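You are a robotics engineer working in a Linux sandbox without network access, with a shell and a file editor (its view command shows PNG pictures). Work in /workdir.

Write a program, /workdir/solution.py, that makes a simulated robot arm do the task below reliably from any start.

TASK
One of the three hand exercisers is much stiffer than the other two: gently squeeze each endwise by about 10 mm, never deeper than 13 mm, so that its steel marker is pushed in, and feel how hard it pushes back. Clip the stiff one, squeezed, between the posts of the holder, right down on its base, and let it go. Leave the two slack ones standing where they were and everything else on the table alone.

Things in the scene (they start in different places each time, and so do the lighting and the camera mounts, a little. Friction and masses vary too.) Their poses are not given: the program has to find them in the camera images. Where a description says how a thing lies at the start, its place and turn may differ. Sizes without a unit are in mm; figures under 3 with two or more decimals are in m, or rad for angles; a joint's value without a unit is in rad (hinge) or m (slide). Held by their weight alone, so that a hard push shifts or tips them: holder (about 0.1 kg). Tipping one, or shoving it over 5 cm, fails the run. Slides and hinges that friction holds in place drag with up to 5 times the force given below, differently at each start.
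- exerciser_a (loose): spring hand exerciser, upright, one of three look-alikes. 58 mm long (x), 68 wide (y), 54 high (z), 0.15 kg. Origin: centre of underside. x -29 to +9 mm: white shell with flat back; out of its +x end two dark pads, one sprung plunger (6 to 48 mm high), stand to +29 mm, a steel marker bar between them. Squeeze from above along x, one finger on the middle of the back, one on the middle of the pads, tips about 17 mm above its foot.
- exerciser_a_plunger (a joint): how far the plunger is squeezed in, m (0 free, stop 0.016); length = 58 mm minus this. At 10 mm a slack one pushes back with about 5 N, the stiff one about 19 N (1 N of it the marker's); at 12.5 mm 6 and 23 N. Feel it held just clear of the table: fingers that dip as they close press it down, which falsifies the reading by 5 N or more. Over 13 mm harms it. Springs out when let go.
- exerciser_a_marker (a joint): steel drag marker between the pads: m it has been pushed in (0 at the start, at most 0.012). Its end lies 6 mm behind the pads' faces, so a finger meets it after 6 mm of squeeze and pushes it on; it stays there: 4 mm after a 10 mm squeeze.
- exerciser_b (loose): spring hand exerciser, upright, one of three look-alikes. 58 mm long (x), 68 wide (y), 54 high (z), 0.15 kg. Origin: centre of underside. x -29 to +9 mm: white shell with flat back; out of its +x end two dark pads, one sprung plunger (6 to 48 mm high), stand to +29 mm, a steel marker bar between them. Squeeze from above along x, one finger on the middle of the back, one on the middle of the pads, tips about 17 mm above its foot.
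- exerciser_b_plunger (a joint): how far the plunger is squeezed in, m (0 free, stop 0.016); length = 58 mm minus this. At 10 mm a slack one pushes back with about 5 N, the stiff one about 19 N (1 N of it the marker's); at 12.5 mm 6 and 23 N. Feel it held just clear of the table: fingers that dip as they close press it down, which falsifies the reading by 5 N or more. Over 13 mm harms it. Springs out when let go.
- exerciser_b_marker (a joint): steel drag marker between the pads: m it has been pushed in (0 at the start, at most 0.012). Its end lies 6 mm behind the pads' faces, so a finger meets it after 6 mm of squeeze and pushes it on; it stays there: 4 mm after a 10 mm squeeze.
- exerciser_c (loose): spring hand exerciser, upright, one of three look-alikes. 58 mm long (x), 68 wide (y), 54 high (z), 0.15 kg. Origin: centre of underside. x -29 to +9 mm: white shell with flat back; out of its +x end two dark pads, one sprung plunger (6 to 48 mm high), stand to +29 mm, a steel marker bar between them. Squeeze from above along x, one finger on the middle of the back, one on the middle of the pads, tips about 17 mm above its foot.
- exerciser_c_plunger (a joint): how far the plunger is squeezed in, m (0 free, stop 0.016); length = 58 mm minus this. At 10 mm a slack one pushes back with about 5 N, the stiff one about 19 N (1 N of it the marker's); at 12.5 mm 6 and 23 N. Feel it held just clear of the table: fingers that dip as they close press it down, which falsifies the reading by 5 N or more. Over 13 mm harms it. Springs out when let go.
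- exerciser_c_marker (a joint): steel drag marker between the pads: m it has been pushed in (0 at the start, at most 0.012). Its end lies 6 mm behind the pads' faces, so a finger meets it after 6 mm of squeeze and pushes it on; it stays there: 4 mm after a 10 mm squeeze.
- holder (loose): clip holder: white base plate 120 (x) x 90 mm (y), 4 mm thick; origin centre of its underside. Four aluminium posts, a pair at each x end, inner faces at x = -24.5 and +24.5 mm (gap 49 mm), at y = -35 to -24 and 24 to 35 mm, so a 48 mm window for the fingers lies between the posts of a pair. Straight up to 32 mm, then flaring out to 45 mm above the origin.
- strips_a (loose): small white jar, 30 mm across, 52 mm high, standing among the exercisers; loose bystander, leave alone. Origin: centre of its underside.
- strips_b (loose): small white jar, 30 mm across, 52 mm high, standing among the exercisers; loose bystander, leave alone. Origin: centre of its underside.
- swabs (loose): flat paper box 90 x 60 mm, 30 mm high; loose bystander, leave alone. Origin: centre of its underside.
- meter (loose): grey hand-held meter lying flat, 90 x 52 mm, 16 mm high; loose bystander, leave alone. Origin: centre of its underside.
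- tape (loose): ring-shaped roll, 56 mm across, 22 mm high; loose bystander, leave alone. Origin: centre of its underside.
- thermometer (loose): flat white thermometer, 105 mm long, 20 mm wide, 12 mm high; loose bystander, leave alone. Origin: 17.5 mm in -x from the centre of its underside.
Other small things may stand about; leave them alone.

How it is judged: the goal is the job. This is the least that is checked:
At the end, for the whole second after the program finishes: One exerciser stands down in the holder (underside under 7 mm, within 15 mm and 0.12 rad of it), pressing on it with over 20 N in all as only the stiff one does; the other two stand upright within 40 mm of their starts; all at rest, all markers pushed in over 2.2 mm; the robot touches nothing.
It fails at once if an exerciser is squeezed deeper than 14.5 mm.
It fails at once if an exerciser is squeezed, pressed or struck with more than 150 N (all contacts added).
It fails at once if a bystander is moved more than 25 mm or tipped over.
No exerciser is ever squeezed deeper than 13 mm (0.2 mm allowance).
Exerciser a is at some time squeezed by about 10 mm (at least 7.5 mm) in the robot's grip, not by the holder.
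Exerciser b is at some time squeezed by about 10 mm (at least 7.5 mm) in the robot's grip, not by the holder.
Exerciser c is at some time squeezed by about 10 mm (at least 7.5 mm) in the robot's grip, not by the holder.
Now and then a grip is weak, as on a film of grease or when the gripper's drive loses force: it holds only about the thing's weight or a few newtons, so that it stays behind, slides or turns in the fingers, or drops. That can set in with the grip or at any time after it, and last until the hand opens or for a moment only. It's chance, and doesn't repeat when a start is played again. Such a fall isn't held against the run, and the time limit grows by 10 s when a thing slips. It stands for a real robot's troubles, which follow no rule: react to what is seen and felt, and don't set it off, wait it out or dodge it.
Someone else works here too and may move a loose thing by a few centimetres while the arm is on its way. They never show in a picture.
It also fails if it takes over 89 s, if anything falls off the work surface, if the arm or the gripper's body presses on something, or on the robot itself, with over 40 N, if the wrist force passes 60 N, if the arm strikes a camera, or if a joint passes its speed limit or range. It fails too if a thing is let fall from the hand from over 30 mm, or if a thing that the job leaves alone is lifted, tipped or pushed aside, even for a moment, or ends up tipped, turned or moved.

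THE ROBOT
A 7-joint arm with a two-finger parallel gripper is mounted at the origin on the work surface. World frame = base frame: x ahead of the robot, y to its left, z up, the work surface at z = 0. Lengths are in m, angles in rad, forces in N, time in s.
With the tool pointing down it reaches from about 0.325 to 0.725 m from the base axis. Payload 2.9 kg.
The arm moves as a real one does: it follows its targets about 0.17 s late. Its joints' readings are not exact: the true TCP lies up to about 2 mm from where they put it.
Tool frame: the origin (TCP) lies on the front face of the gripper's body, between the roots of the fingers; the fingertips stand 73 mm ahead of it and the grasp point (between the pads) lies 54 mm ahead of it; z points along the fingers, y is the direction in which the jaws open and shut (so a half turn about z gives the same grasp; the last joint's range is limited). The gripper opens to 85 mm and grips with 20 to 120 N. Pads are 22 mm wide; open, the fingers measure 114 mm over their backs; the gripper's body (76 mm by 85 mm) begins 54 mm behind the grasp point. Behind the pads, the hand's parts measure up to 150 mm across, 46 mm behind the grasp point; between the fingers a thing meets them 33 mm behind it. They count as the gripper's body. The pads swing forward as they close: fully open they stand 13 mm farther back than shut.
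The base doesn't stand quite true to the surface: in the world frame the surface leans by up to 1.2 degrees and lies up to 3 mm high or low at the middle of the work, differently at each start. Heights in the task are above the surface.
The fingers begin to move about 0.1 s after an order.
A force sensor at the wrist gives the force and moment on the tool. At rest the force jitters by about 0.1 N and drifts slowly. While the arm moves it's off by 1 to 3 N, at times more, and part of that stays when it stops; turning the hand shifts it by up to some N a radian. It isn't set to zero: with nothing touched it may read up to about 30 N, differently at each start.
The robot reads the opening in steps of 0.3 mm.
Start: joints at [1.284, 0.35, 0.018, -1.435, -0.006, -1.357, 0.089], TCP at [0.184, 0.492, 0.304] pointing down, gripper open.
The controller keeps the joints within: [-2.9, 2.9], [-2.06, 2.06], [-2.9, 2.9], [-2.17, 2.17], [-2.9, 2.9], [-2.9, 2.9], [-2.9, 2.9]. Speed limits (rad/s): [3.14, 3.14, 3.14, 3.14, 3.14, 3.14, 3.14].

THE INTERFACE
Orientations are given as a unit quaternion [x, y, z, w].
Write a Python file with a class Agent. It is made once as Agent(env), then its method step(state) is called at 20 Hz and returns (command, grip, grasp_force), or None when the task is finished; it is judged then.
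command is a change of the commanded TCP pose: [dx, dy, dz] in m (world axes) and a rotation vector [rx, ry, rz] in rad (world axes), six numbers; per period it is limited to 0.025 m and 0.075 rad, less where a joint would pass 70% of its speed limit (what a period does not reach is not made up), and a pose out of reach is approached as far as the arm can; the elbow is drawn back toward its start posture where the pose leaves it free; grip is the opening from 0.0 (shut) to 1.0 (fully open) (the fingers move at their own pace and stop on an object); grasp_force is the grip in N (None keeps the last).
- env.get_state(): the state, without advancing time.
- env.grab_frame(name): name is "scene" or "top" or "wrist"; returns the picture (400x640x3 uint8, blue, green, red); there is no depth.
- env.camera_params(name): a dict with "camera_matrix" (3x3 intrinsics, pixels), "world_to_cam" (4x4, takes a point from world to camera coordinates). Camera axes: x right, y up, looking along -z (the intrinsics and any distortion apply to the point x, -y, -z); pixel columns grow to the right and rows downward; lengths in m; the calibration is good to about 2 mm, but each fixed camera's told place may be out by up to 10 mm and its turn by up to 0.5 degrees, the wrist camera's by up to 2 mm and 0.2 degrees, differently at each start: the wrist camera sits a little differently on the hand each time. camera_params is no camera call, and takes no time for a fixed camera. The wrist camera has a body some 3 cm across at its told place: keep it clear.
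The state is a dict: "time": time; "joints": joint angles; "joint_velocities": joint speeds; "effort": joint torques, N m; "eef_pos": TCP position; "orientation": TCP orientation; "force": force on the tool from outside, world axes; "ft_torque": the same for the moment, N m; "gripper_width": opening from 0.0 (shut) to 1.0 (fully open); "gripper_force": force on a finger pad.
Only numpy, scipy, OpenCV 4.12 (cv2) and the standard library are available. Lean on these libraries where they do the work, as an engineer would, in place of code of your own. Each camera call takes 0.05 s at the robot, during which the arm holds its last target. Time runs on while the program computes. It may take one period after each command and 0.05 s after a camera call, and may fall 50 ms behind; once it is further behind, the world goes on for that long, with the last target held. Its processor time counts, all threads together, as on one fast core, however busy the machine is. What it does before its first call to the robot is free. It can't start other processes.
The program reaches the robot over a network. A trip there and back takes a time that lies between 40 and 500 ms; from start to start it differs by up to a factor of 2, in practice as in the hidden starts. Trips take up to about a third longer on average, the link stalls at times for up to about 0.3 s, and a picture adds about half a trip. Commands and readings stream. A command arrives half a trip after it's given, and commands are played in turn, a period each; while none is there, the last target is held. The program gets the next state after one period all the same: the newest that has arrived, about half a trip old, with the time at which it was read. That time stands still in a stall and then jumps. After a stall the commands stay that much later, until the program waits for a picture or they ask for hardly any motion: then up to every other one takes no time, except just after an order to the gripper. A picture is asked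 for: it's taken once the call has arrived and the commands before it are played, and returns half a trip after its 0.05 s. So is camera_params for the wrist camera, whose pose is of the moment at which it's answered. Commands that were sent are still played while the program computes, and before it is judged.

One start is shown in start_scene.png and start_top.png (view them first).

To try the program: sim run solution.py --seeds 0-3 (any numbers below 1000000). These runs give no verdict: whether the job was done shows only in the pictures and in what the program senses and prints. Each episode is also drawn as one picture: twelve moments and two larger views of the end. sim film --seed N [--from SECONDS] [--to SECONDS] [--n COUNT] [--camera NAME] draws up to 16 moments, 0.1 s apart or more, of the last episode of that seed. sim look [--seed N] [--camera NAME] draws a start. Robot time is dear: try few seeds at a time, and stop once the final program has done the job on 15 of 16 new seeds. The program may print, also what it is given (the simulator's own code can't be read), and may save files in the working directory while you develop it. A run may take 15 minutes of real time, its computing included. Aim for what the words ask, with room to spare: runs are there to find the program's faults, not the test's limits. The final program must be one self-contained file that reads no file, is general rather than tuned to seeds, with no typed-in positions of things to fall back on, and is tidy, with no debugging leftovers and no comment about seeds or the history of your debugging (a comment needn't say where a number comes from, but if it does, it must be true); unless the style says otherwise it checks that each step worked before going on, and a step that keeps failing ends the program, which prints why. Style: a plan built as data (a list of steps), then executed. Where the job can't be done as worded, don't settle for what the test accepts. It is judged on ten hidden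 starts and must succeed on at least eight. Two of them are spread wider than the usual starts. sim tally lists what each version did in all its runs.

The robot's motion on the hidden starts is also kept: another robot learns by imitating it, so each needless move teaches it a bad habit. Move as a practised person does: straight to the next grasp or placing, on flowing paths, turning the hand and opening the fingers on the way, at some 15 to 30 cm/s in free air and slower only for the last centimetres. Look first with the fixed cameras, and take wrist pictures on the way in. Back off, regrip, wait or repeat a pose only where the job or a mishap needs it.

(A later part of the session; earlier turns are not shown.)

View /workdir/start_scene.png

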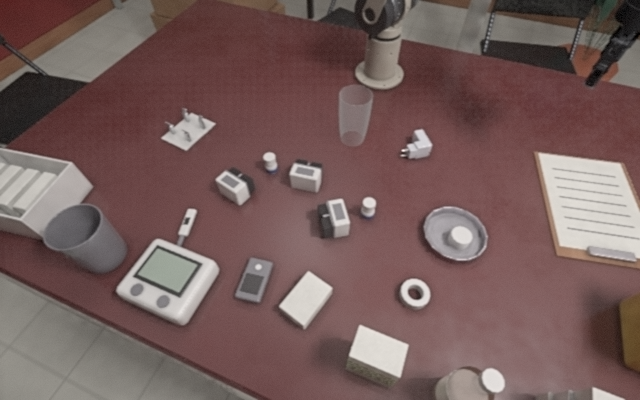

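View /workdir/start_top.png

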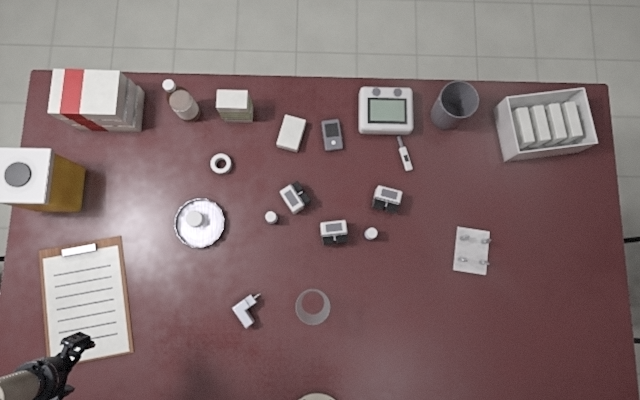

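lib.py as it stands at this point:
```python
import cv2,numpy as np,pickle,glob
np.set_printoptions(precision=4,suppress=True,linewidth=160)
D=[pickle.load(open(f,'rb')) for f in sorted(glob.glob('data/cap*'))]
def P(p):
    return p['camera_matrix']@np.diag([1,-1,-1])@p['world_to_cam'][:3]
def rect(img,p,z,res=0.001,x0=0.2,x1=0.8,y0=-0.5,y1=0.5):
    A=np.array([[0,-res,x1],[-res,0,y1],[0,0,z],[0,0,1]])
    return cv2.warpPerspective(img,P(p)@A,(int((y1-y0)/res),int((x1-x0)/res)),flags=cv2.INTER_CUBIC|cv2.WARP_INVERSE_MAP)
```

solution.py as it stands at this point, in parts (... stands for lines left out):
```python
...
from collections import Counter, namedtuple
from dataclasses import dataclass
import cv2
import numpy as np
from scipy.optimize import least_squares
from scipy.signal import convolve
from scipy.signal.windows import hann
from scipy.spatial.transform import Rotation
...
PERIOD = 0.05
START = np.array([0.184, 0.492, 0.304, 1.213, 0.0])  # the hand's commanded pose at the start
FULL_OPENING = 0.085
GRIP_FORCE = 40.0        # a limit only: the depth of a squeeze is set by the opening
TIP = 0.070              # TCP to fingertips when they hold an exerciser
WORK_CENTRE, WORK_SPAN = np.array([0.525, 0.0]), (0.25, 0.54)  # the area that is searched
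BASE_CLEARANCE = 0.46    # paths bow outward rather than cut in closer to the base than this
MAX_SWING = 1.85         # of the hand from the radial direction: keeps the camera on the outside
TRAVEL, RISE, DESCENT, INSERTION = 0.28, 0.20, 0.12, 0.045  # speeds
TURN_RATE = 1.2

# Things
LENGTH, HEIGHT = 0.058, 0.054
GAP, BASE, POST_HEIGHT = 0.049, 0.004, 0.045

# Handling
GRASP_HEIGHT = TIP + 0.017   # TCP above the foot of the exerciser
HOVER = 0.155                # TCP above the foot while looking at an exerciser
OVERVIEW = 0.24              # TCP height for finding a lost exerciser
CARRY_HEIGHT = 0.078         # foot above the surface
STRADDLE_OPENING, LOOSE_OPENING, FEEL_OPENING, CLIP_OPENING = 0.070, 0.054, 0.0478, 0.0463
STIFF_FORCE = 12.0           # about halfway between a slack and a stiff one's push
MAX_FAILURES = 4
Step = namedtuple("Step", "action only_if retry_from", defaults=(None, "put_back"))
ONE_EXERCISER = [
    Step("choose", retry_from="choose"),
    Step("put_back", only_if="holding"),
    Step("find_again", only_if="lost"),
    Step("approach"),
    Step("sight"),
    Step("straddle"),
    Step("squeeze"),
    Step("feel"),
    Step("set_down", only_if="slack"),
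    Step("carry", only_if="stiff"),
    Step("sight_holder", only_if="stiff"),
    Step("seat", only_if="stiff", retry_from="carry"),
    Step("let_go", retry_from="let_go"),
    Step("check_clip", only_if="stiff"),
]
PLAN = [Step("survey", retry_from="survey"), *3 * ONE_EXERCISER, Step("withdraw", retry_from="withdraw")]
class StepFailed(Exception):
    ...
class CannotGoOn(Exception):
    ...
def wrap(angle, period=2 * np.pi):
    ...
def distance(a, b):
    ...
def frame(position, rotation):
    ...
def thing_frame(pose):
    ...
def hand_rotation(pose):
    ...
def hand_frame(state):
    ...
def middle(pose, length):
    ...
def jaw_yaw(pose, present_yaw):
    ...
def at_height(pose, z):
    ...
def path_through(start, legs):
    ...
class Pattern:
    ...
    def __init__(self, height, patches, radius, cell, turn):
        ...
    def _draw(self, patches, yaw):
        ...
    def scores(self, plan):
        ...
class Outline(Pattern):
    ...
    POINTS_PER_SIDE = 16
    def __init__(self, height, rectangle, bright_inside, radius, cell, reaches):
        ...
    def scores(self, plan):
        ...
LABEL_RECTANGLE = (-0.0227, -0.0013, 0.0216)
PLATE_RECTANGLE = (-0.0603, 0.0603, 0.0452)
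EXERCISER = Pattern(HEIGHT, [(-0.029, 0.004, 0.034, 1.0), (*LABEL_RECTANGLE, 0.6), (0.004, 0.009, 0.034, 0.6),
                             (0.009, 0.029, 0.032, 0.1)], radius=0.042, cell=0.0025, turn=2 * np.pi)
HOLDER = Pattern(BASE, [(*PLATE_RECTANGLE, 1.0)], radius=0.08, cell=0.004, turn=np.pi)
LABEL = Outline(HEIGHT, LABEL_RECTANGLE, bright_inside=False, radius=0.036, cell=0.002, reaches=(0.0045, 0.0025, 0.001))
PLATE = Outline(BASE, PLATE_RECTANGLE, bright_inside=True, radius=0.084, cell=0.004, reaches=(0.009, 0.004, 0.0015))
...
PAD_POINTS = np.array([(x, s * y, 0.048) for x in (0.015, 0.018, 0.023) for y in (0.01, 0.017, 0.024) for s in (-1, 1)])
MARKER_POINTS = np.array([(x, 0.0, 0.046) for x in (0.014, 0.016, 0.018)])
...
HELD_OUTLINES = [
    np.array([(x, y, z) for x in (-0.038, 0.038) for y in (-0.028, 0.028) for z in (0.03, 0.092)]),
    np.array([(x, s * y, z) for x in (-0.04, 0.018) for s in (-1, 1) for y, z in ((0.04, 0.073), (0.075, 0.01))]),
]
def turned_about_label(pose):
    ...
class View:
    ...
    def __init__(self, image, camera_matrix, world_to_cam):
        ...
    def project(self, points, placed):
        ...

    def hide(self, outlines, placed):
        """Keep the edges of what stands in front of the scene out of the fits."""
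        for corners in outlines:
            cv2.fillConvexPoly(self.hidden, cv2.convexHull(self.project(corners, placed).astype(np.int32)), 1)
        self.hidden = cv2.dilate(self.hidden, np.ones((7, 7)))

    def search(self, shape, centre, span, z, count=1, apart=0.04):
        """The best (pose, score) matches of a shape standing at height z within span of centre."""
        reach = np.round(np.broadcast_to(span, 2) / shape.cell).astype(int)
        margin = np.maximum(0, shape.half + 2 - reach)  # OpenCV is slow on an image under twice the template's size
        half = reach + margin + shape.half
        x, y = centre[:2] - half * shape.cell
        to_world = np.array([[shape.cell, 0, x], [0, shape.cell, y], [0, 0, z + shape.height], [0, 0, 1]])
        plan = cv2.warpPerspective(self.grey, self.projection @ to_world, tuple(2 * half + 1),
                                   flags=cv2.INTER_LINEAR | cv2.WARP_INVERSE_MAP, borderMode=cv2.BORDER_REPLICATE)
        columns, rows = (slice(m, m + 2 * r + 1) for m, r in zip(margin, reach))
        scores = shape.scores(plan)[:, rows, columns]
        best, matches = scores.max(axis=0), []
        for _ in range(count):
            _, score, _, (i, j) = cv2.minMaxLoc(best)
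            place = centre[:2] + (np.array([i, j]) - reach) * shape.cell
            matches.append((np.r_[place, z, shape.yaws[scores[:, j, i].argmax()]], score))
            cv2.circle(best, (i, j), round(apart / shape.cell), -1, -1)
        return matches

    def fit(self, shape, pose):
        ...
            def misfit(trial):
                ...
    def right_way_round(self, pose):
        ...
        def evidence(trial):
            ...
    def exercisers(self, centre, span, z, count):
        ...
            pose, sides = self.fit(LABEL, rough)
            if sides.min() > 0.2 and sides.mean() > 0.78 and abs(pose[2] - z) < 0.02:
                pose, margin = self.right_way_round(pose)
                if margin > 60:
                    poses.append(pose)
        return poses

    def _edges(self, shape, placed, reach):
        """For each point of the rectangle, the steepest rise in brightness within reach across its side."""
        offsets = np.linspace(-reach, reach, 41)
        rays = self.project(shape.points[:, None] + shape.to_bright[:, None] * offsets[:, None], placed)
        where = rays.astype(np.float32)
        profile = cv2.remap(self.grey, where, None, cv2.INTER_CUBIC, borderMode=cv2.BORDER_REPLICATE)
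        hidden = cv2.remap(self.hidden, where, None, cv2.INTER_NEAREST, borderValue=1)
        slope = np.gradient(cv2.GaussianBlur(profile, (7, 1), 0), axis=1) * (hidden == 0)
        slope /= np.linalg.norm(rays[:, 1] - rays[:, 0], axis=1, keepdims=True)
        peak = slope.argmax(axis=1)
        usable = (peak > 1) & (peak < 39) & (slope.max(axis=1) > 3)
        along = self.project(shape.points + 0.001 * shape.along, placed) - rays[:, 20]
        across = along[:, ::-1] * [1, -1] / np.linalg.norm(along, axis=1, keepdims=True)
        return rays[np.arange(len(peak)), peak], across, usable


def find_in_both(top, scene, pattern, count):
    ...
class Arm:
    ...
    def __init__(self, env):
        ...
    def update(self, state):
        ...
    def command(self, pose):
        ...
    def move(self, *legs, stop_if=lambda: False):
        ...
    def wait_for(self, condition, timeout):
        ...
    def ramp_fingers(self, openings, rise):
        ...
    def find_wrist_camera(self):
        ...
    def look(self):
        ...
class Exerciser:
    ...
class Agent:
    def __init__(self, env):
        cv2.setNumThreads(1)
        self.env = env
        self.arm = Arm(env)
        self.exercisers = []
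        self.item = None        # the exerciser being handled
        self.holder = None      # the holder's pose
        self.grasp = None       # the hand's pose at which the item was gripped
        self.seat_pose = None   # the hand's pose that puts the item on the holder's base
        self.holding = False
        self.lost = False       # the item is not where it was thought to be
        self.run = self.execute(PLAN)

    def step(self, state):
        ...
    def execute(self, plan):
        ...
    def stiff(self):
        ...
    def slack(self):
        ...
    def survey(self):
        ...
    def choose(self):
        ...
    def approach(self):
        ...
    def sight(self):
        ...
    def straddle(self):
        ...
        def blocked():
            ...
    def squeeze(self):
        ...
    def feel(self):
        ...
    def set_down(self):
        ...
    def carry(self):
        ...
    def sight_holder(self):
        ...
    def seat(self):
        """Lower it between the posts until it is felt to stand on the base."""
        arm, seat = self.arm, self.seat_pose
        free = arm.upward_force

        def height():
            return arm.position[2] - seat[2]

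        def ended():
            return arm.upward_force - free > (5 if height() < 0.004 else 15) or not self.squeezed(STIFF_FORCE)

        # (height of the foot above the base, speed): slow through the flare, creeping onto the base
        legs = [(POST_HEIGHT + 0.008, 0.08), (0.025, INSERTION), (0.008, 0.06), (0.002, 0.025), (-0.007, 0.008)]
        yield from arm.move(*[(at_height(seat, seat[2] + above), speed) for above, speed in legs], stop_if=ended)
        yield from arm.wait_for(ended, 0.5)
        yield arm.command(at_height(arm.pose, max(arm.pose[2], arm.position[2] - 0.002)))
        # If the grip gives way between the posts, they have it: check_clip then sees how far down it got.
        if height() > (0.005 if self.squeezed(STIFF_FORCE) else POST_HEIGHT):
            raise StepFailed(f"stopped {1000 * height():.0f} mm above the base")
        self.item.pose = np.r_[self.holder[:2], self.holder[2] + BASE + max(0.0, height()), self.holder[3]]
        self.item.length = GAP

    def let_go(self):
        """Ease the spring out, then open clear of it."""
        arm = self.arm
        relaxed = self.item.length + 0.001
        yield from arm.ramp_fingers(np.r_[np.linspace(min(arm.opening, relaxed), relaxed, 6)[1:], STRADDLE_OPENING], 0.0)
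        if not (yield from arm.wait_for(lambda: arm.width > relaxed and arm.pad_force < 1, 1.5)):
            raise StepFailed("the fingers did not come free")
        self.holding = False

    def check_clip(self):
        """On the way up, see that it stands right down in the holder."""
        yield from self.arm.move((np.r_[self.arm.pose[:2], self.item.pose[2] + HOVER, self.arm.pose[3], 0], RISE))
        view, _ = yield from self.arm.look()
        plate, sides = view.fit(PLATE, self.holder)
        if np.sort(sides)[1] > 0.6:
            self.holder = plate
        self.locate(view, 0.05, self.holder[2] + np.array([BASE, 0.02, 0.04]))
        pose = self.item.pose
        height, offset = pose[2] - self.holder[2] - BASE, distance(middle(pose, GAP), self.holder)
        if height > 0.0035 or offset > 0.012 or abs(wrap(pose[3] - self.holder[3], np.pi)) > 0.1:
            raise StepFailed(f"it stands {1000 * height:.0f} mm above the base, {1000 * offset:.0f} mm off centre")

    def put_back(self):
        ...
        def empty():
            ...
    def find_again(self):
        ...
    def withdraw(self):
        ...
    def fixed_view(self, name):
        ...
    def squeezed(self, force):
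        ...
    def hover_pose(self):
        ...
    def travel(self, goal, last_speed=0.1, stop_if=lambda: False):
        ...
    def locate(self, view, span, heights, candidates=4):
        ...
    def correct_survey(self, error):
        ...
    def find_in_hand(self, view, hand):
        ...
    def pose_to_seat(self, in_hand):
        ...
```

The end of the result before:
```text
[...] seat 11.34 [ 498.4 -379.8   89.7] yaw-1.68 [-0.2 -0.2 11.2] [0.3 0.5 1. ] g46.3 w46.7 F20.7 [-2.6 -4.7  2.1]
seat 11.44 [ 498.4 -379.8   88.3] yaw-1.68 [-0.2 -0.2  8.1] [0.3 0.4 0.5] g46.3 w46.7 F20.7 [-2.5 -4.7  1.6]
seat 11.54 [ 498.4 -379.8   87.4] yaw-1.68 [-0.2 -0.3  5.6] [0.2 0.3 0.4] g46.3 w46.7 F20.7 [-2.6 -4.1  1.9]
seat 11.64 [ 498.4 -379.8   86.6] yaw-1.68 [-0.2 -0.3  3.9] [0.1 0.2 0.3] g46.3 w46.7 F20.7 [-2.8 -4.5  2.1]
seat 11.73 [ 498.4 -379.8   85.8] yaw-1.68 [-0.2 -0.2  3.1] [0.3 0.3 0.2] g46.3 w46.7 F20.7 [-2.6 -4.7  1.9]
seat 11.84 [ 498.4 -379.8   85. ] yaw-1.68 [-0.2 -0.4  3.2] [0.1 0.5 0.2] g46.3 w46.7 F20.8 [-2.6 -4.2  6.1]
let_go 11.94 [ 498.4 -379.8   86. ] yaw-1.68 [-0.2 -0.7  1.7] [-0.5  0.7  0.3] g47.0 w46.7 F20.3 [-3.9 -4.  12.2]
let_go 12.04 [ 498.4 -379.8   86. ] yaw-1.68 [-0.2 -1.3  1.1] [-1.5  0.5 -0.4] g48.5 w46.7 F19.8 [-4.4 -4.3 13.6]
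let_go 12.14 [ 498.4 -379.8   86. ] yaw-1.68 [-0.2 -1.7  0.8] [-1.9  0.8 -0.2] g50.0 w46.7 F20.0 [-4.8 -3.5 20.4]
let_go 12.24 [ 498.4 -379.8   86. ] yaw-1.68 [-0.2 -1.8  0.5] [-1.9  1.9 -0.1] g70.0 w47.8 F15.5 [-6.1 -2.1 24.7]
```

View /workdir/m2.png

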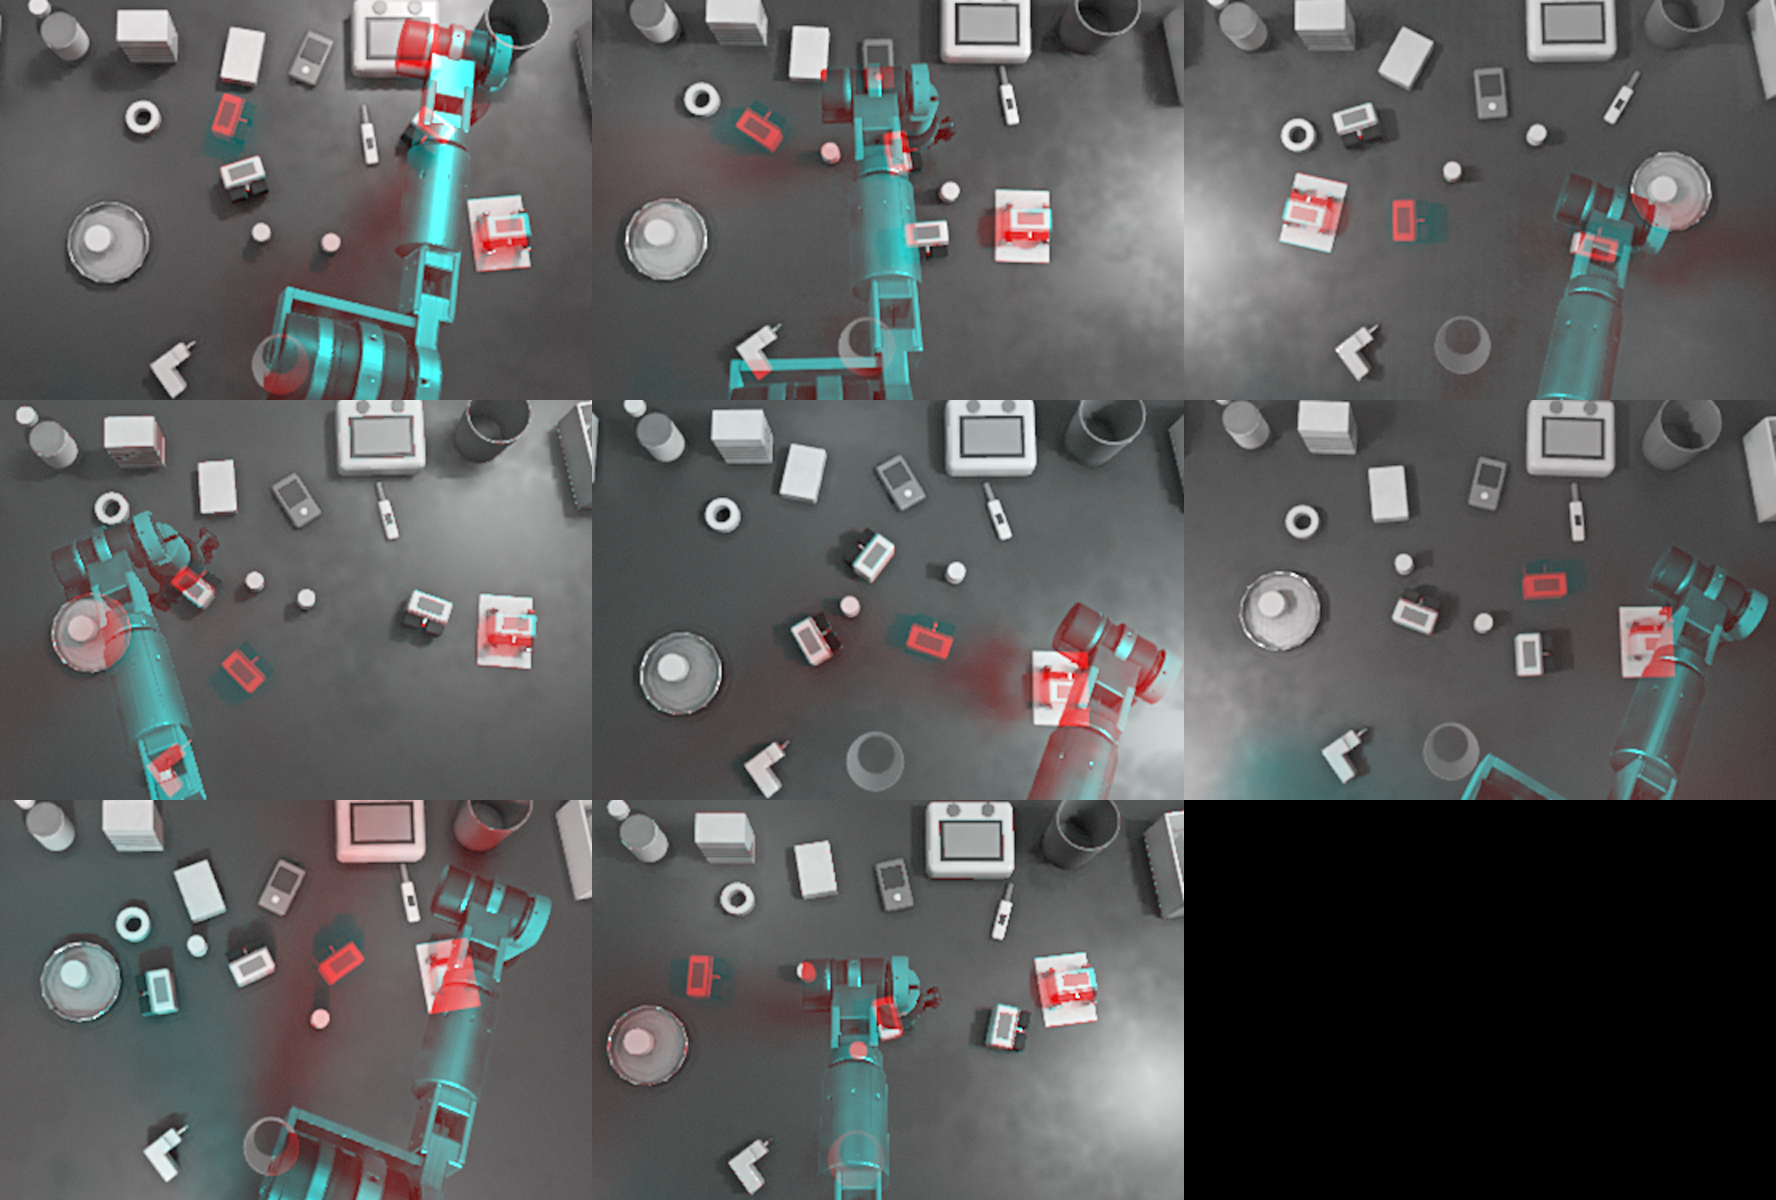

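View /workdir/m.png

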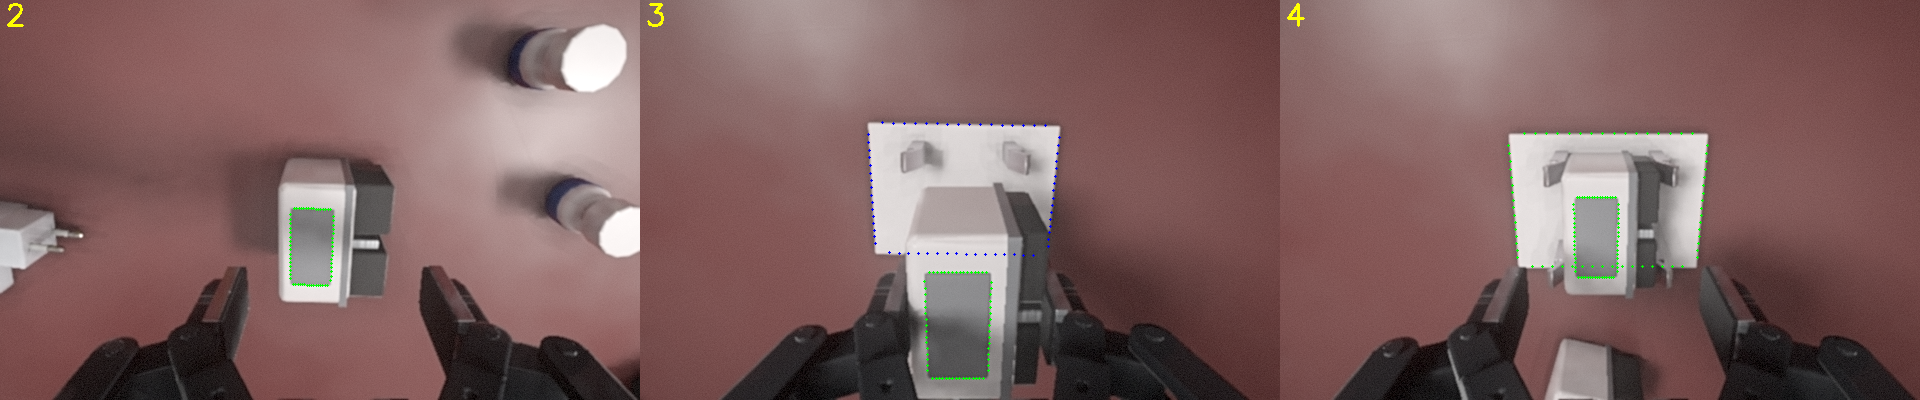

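```bash
cd /workdir; python3 - <<'E'
s=open('solution.py').read()
def rep(a,b):
    global s
    assert s.count(a)==1,a
    s=s.replace(a,b)
rep("        self.holding = False\n        self.lost","        self.felt_base = False  # the item was felt to land on the holder's base\n        self.holding = False\n        self.lost")
rep('''        yield from arm.wait_for(ended, 0.5)
''','''        stopped = yield from arm.wait_for(ended, 0.5)
        self.felt_base = stopped and self.squeezed(STIFF_FORCE)
''')
rep('''        if height > 0.0035 or offset''','''        tolerance = 0.006 if self.felt_base else 0.003  # the camera's heights are only good to a few mm
        if height > tolerance or offset''')
open('solution.py','w').write(s)
E
awk 'length>125' solution.py; sim run solution.py --seeds 1000-1007
```

```text
seed 1000: ran (26.79 s, 0.17 s of it while the program computed)
  peaks (forces smoothed over 0.04 s; joint_speed as a share of its limit): {'wrist_N': 12.81, 'joint_speed': 0.29}; upsets: ['exerciser_a was moved 30 mm at 2.1 s']
  printed:
    6.9 s: pushes back with 17.6 N, squeezed 9.9 mm
    18.1 s: pushes back with 7.3 N, squeezed 10.2 mm
    23.4 s: pushes back with 7.3 N, squeezed 10.2 mm
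    25.4 s: done
seed 1001: ran (28.02 s, 0.14 s of it while the program computed)
  peaks (forces smoothed over 0.04 s; joint_speed as a share of its limit): {'wrist_N': 11.18, 'joint_speed': 0.36}; upsets: ['exerciser_a was moved 31 mm at 2.7 s']
  printed:
    5.5 s: pushes back with 6.9 N, squeezed 10.2 mm
    12.6 s: pushes back with 17.6 N, squeezed 9.9 mm
    24.5 s: pushes back with 6.8 N, squeezed 10.2 mm
    26.6 s: done
seed 1002: ran (24.6 s, 0.13 s of it while the program computed)
  peaks (forces smoothed over 0.04 s; joint_speed as a share of its limit): {'wrist_N': 27.42, 'joint_speed': 0.26}
  printed:
    5.3 s: pushes back with 5.7 N, squeezed 10.2 mm
    10.6 s: pushes back with 18.3 N, squeezed 9.9 mm
    21.3 s: pushes back with 5.6 N, squeezed 10.2 mm
    23.2 s: done
seed 1003: ran (28.57 s, 0.18 s of it while the program computed)
  peaks (forces smoothed over 0.04 s; joint_speed as a share of its limit): {'wrist_N': 11.21, 'joint_speed': 0.35}; upsets: ['exerciser_a was moved 34 mm at 14.4 s']
  printed:
    5.8 s: pushes back with 6.7 N, squeezed 10.2 mm
    11.3 s: pushes back with 6.6 N, squeezed 10.2 mm
    19.7 s: pushes back with 19.6 N, squeezed 9.9 mm
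    27.2 s: done
seed 1004: ran (27.17 s, 0.27 s of it while the program computed)
  peaks (forces smoothed over 0.04 s; joint_speed as a share of its limit): {'wrist_N': 13.17, 'joint_speed': 0.3}; upsets: ['exerciser_a was moved 32 mm at 7.9 s']
  printed:
    5.5 s: pushes back with 5.5 N, squeezed 10.2 mm
    12.8 s: pushes back with 17.5 N, squeezed 9.9 mm
    23.9 s: pushes back with 7.9 N, squeezed 10.2 mm
    25.8 s: done
seed 1005: ran (25.64 s, 0.08 s of it while the program computed)
  peaks (forces smoothed over 0.04 s; joint_speed as a share of its limit): {'wrist_N': 14.07, 'joint_speed': 0.26}
  printed:
    6.2 s: pushes back with 6.2 N, squeezed 10.2 mm
    11.4 s: pushes back with 6.0 N, squeezed 10.2 mm
    17.1 s: pushes back with 19.9 N, squeezed 9.9 mm
    24.2 s: done
seed 1006: ran (27.62 s, 0.25 s of it while the program computed)
  peaks (forces smoothed over 0.04 s; joint_speed as a share of its limit): {'wrist_N': 11.24, 'joint_speed': 0.39}; upsets: ['exerciser_a was moved 27 mm at 2.6 s']
  printed:
    6.2 s: pushes back with 17.5 N, squeezed 9.9 mm
    17.8 s: pushes back with 6.0 N, squeezed 10.2 mm
    24.3 s: pushes back with 5.6 N, squeezed 10.2 mm
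    26.2 s: done
seed 1007: ran (27.0 s, 0.28 s of it while the program computed)
  peaks (forces smoothed over 0.04 s; joint_speed as a share of its limit): {'wrist_N': 12.1, 'joint_speed': 0.51}; upsets: ['exerciser_a was moved 19 mm at 7.4 s']
  printed:
    5.2 s: pushes back with 7.2 N, squeezed 10.2 mm
    11.1 s: pushes back with 18.4 N, squeezed 9.9 mm
    23.1 s: pushes back with 7.0 N, squeezed 10.2 mm
    25.4 s: done
seed 1000 drawn, picture: /workdir/pics/film_57_1000.png
seed 1001 drawn, picture: /workdir/pics/film_57_1001.png
seed 1002 drawn, picture: /workdir/pics/film_57_1002.png
seed 1003 drawn, picture: /workdir/pics/film_57_1003.png
seed 1004 drawn, picture: /workdir/pics/film_57_1004.png
seed 1005 drawn, picture: /workdir/pics/film_57_1005.png
seed 1006 drawn, picture: /workdir/pics/film_57_1006.png
seed 1007 drawn, picture: /workdir/pics/film_57_1007.png
8 run
```

```bash
cd /workdir; sim run solution.py --seeds 1008-1015 | grep -v drawn; python3 -c "
import cv2,numpy as np,glob
I=[cv2.imread(glob.glob(f'pics/film_*_{s}.png')[0]) for s in range(1000,1016)]
T=[np.hstack([i[790:1060,170:470],cv2.resize(i[750:1080,700:1130],(352,270))]) for i in I]
T+=[T[0]*0]*2
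cv2.imwrite('m.png',np.vstack([np.hstack(T[i:i+3]) for i in range(0,18,3)]))"
```

View /workdir/m.png

```text
seed 1008: ran (26.17 s, 0.21 s of it while the program computed)
  peaks (forces smoothed over 0.04 s; joint_speed as a share of its limit): {'wrist_N': 10.11, 'joint_speed': 0.32}; upsets: ['exerciser_a was moved 19 mm at 2.8 s']
  printed:
    5.6 s: pushes back with 6.4 N, squeezed 10.2 mm
    11.4 s: pushes back with 17.8 N, squeezed 9.9 mm
    22.9 s: pushes back with 7.6 N, squeezed 10.2 mm
    24.8 s: done
seed 1009: ran (26.97 s, 0.19 s of it while the program computed)
  peaks (forces smoothed over 0.04 s; joint_speed as a share of its limit): {'wrist_N': 10.9, 'joint_speed': 0.31}; upsets: ['exerciser_a was moved 32 mm at 1.8 s']
  printed:
    5.5 s: pushes back with 18.2 N, squeezed 9.9 mm
    18.1 s: pushes back with 5.4 N, squeezed 10.2 mm
    23.6 s: pushes back with 5.2 N, squeezed 10.2 mm
    25.6 s: done
seed 1010: ran (25.18 s, 0.12 s of it while the program computed)
  peaks (forces smoothed over 0.04 s; joint_speed as a share of its limit): {'wrist_N': 15.83, 'joint_speed': 0.34}
  printed:
    5.2 s: pushes back with 5.0 N, squeezed 10.2 mm
    10.6 s: pushes back with 19.2 N, squeezed 9.9 mm
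    22.0 s: pushes back with 6.9 N, squeezed 10.2 mm
    23.8 s: done
seed 1011: ran (25.86 s, 0.2 s of it while the program computed)
  peaks (forces smoothed over 0.04 s; joint_speed as a share of its limit): {'wrist_N': 11.75, 'joint_speed': 0.23}; upsets: ['exerciser_a was moved 32 mm at 1.9 s']
  printed:
    6.2 s: pushes back with 18.8 N, squeezed 9.9 mm
    17.4 s: pushes back with 7.8 N, squeezed 10.2 mm
    22.5 s: pushes back with 6.7 N, squeezed 10.2 mm
    24.5 s: done
seed 1012: ran (26.1 s, 0.15 s of it while the program computed)
  peaks (forces smoothed over 0.04 s; joint_speed as a share of its limit): {'wrist_N': 13.04, 'joint_speed': 0.47}
  printed:
    5.6 s: pushes back with 6.9 N, squeezed 10.2 mm
    11.5 s: pushes back with 6.4 N, squeezed 10.2 mm
    17.7 s: pushes back with 20.0 N, squeezed 9.9 mm
    24.7 s: done
seed 1013: ran (28.47 s, 0.22 s of it while the program computed)
  peaks (forces smoothed over 0.04 s; joint_speed as a share of its limit): {'wrist_N': 21.11, 'joint_speed': 0.42}; upsets: ['exerciser_a was moved 30 mm at 2.1 s']
  printed:
    6.8 s: pushes back with 18.9 N, squeezed 9.9 mm
    19.5 s: pushes back with 5.0 N, squeezed 10.2 mm
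    25.0 s: pushes back with 5.5 N, squeezed 10.2 mm
    27.0 s: done
seed 1014: ran (26.53 s, 0.15 s of it while the program computed)
  peaks (forces smoothed over 0.04 s; joint_speed as a share of its limit): {'wrist_N': 14.86, 'joint_speed': 0.28}
  printed:
    5.8 s: pushes back with 17.3 N, squeezed 9.9 mm
    17.9 s: pushes back with 7.8 N, squeezed 10.2 mm
    23.1 s: pushes back with 7.3 N, squeezed 10.2 mm
    25.1 s: done
seed 1015: ran (29.47 s, 0.28 s of it while the program computed)
  peaks (forces smoothed over 0.04 s; joint_speed as a share of its limit): {'wrist_N': 25.96, 'joint_speed': 0.28}; upsets: ['exerciser_a was moved 29 mm at 3.0 s']
  printed:
    5.7 s: pushes back with 6.0 N, squeezed 10.2 mm
    10.8 s: straddle failed: the fingers did not get down beside the exerciser
    14.2 s: pushes back with 17.3 N, squeezed 9.9 mm
    26.2 s: pushes back with 5.1 N, squeezed 10.2 mm
    28.1 s: done
8 run
```

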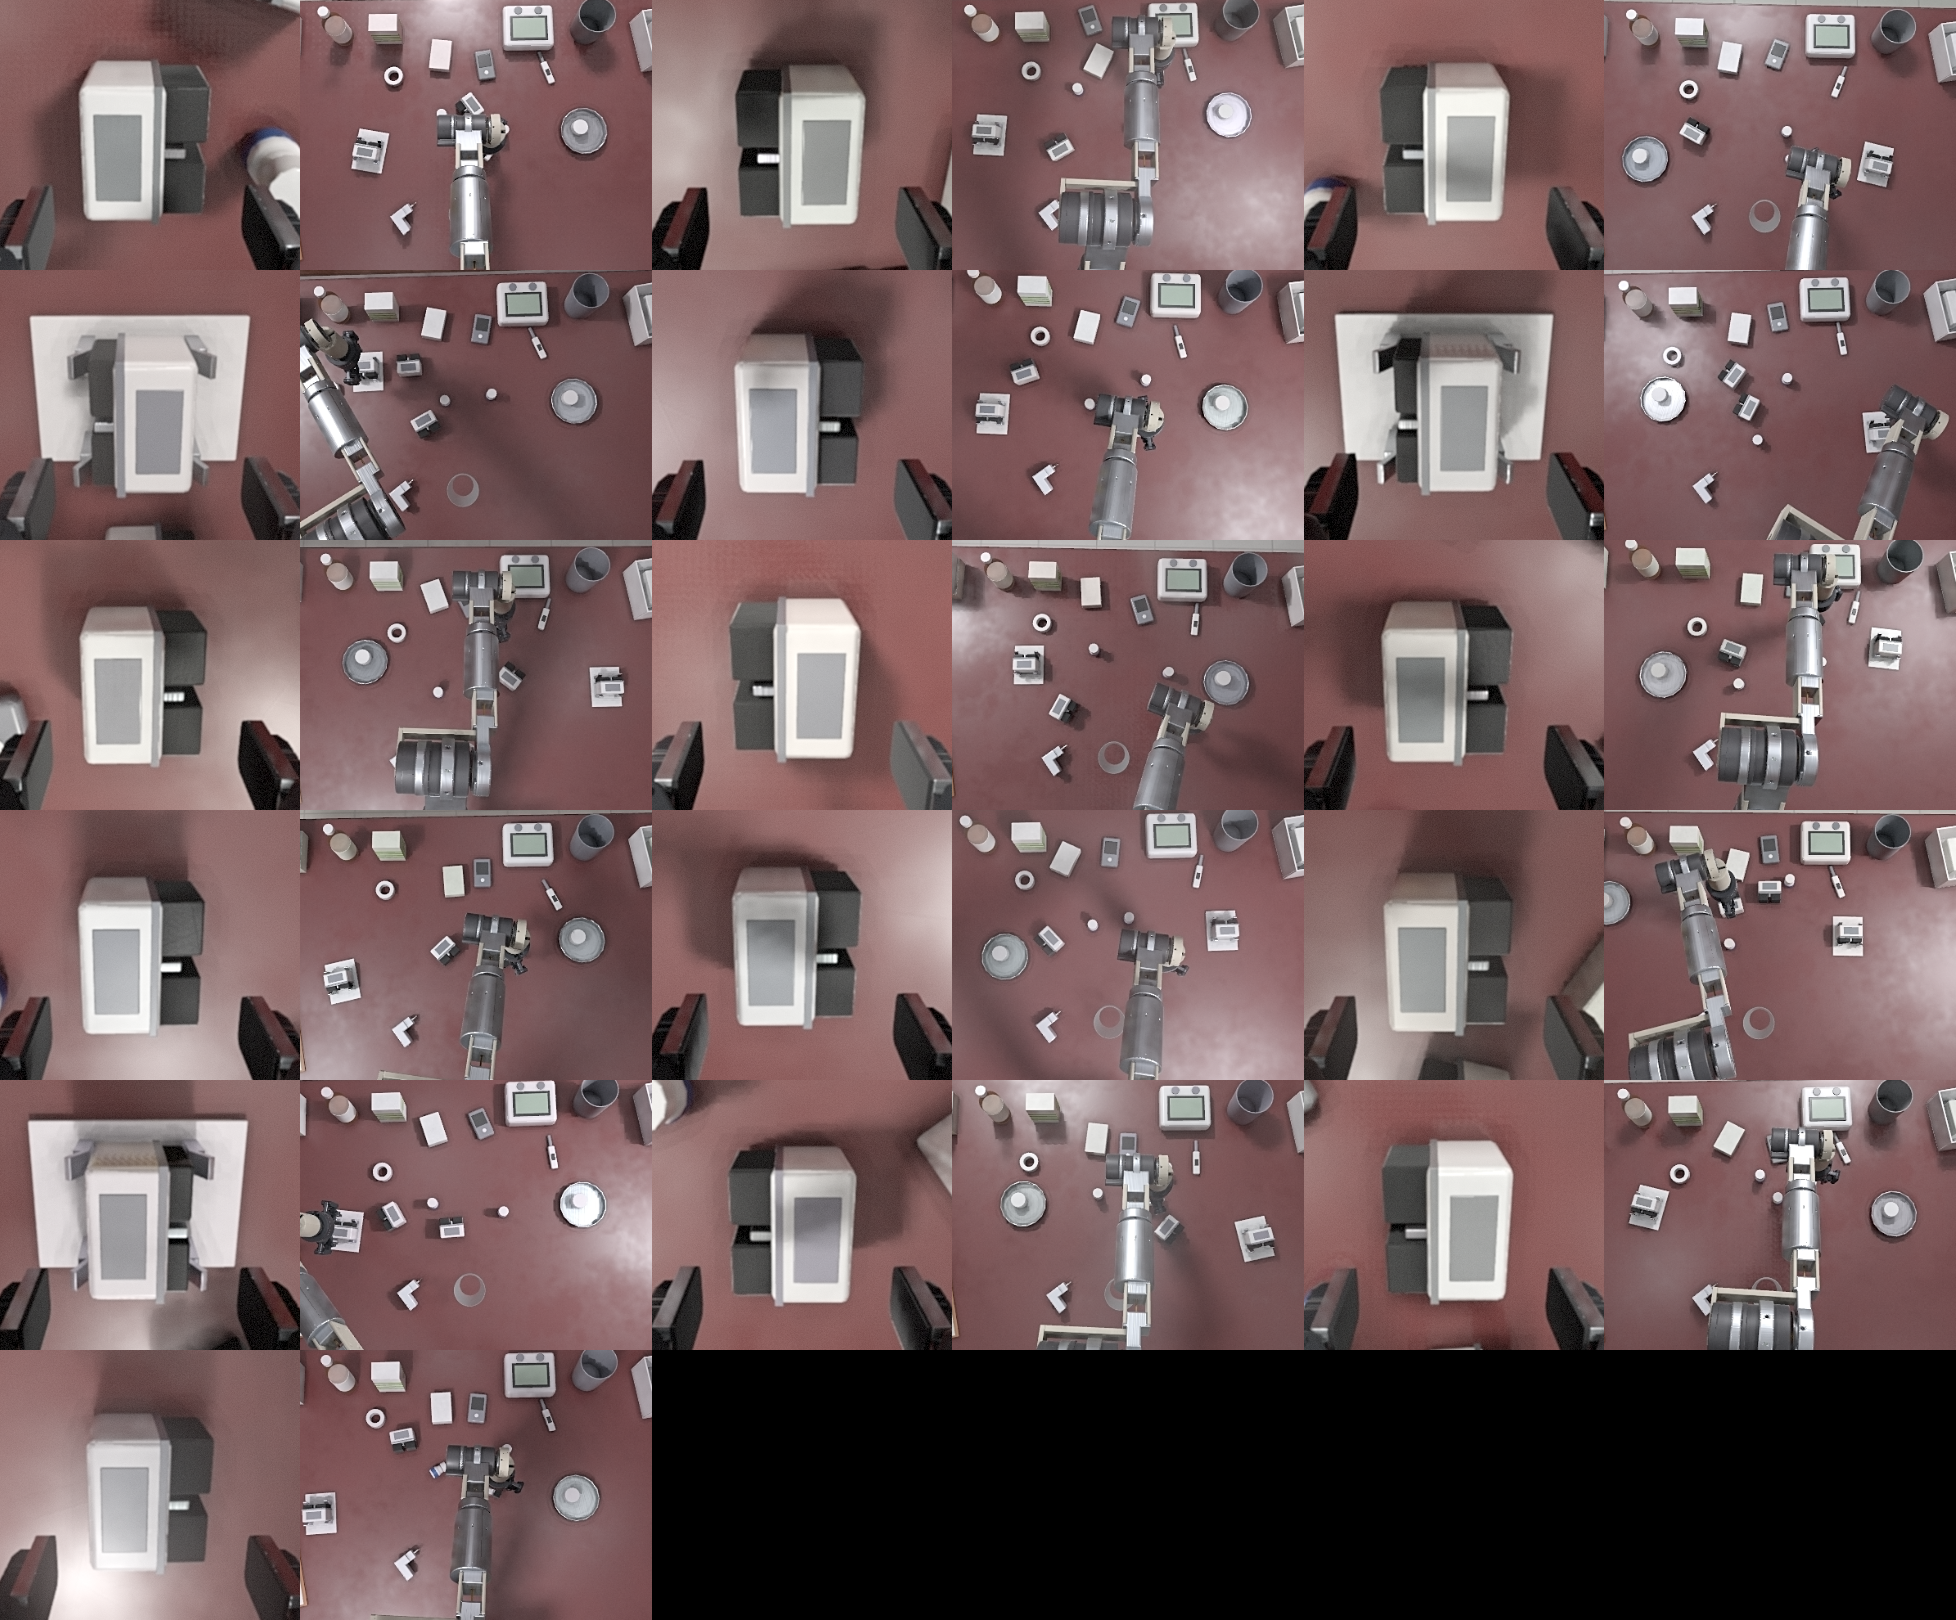

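```bash
cd /workdir; sim film --seed 1015 --from 9.2 --to 11.4 --n 12 --camera wrist; sim film --seed 1015 --from 0 --to 12 --n 8 --camera top
```

```text
picture: /workdir/pics/part_1_1015.png
picture: /workdir/pics/part_2_1015.png
```

View /workdir/pics/part_1_1015.png

View /workdir/pics/part_2_1015.png

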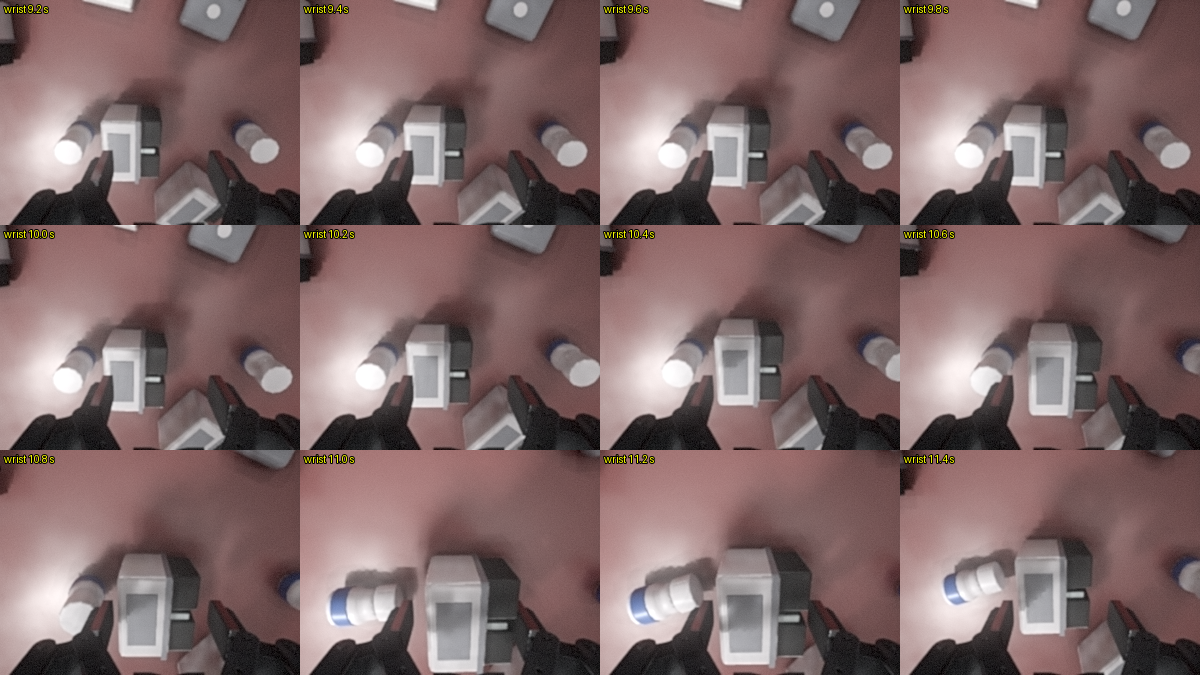

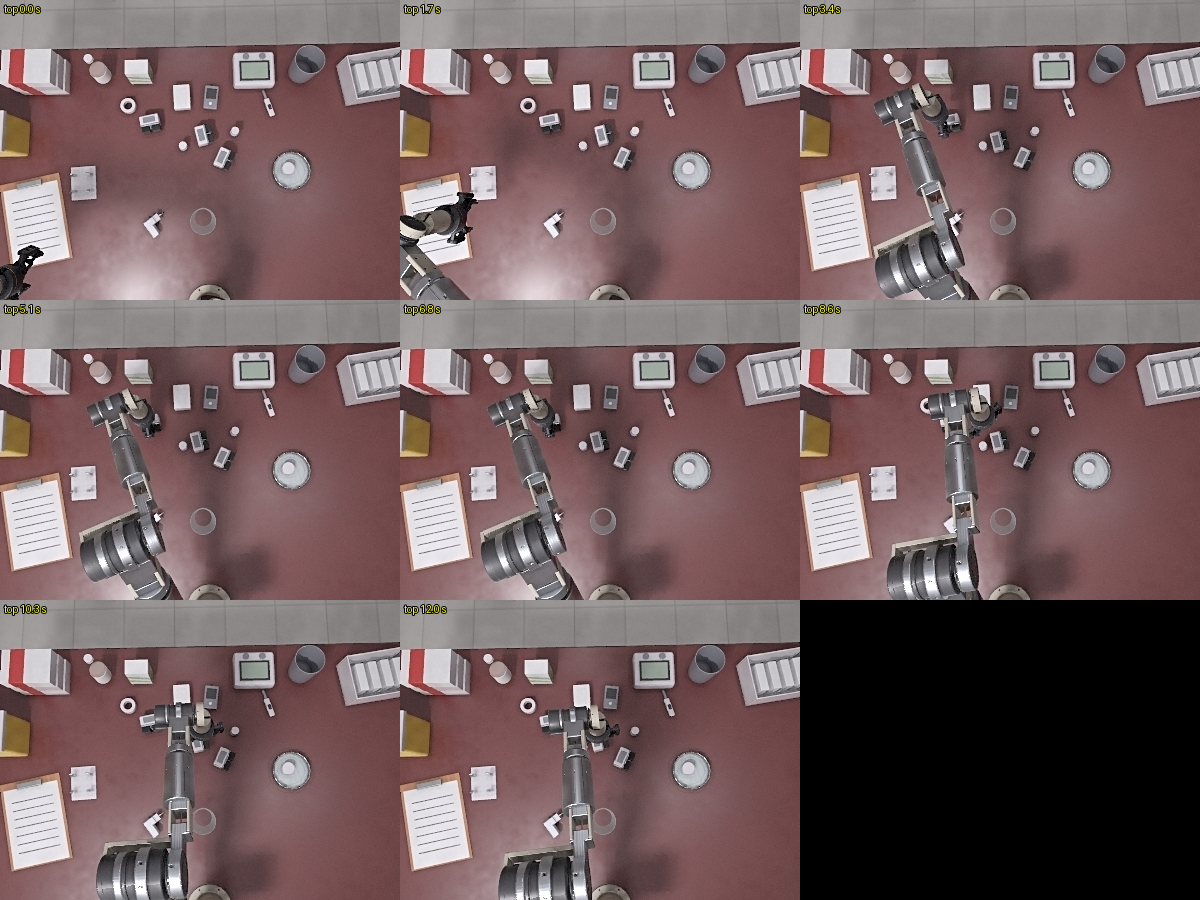

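```bash
cd /workdir; cp solution.py v1.py; python3 - <<'E'
s=open('solution.py').read()
def rep(a,b):
    global s
    assert s.count(a)==1,a
    s=s.replace(a,b)
rep("GAP, BASE, POST_HEIGHT = 0.049, 0.004, 0.045\n","GAP, BASE, POST_HEIGHT = 0.049, 0.004, 0.045\nJAR_RADIUS, JAR_HEIGHT = 0.015, 0.052\n")
rep("LENGTH, HEIGHT = 0.058, 0.054","LENGTH, WIDTH, HEIGHT = 0.058, 0.068, 0.054")
i=s.index("        half = reach + margin + shape.half");j=s.index("        columns, rows =")
s=s[:i]+"        plan = self.plan(centre, reach + margin + shape.half, shape.cell, z + shape.height)\n"+s[j:]
rep('''    def search(self''','''    def plan(self, centre, half, cell, z):
        """The picture laid out on the level z, half[0] and half[1] cells to each side of centre in x and y."""
        x, y = centre[:2] - half * cell
        to_world = np.array([[cell, 0, x], [0, cell, y], [0, 0, z], [0, 0, 1]])
        return cv2.warpPerspective(self.grey, self.projection @ to_world, tuple(2 * half + 1),
                                   flags=cv2.INTER_LINEAR | cv2.WARP_INVERSE_MAP, borderMode=cv2.BORDER_REPLICATE)

    def search(self''')
rep('''    def _edges(self''','''    def jars(self, near):
        """Places (x, y) of the jars around a pose, by their round white lids."""
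        cell, half = 0.001, np.array([115, 115])
        radius = round(JAR_RADIUS / cell)
        plan = self.plan(near, half, cell, near[2] + JAR_HEIGHT)
        circles = cv2.HoughCircles(plan.astype(np.uint8), cv2.HOUGH_GRADIENT, 1, 3, param1=40, param2=6,
                                   minRadius=radius - 2, maxRadius=radius + 2)
        return circles, plan

    def _edges(self''')
open('solution.py','w').write(s)
E
cat > stop.py <<'E'
_E=Agent
class Agent(_E):
    k=0
    def straddle(s):
        s.k+=1
        if s.k==2: raise CannotGoOn('stop')
        yield from super().straddle()
E
cat solution.py dbg.py stop.py > x.py; sim run x.py --seeds 1015 | tail -4
cat > t6.py <<'E'
from lib import *
from solution import *
import os
out=[]
for f in sorted(glob.glob('data/run*'),key=os.path.getmtime)[3:]:
    G=pickle.load(open(f,'rb'))
    for k,(im,a) in enumerate(G['pics']):
        ev=[e for e in G['ev'] if e[0]==k and e[1]=='E']
        if not ev or len(ev[0][2])==5 or any(e[0]==k and e[1]=='H' for e in G['ev']): continue
        v=View(im,*a);c=ev[0][2]; P_=v.exercisers(c,.07,0,4)
        if P_ and not any(distance(P_[0],o[2])<.004 for o in out): out.append((im,a,P_[0]))
pickle.dump(out,open('data/hover.pkl','wb'));print(len(out))
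E
python3 t6.py
```

```text
    Giving up at straddle: stop
    data/run_173248274.pkl
seed 1015 drawn, picture: /workdir/pics/film_66_1015.png
1 run
65
```

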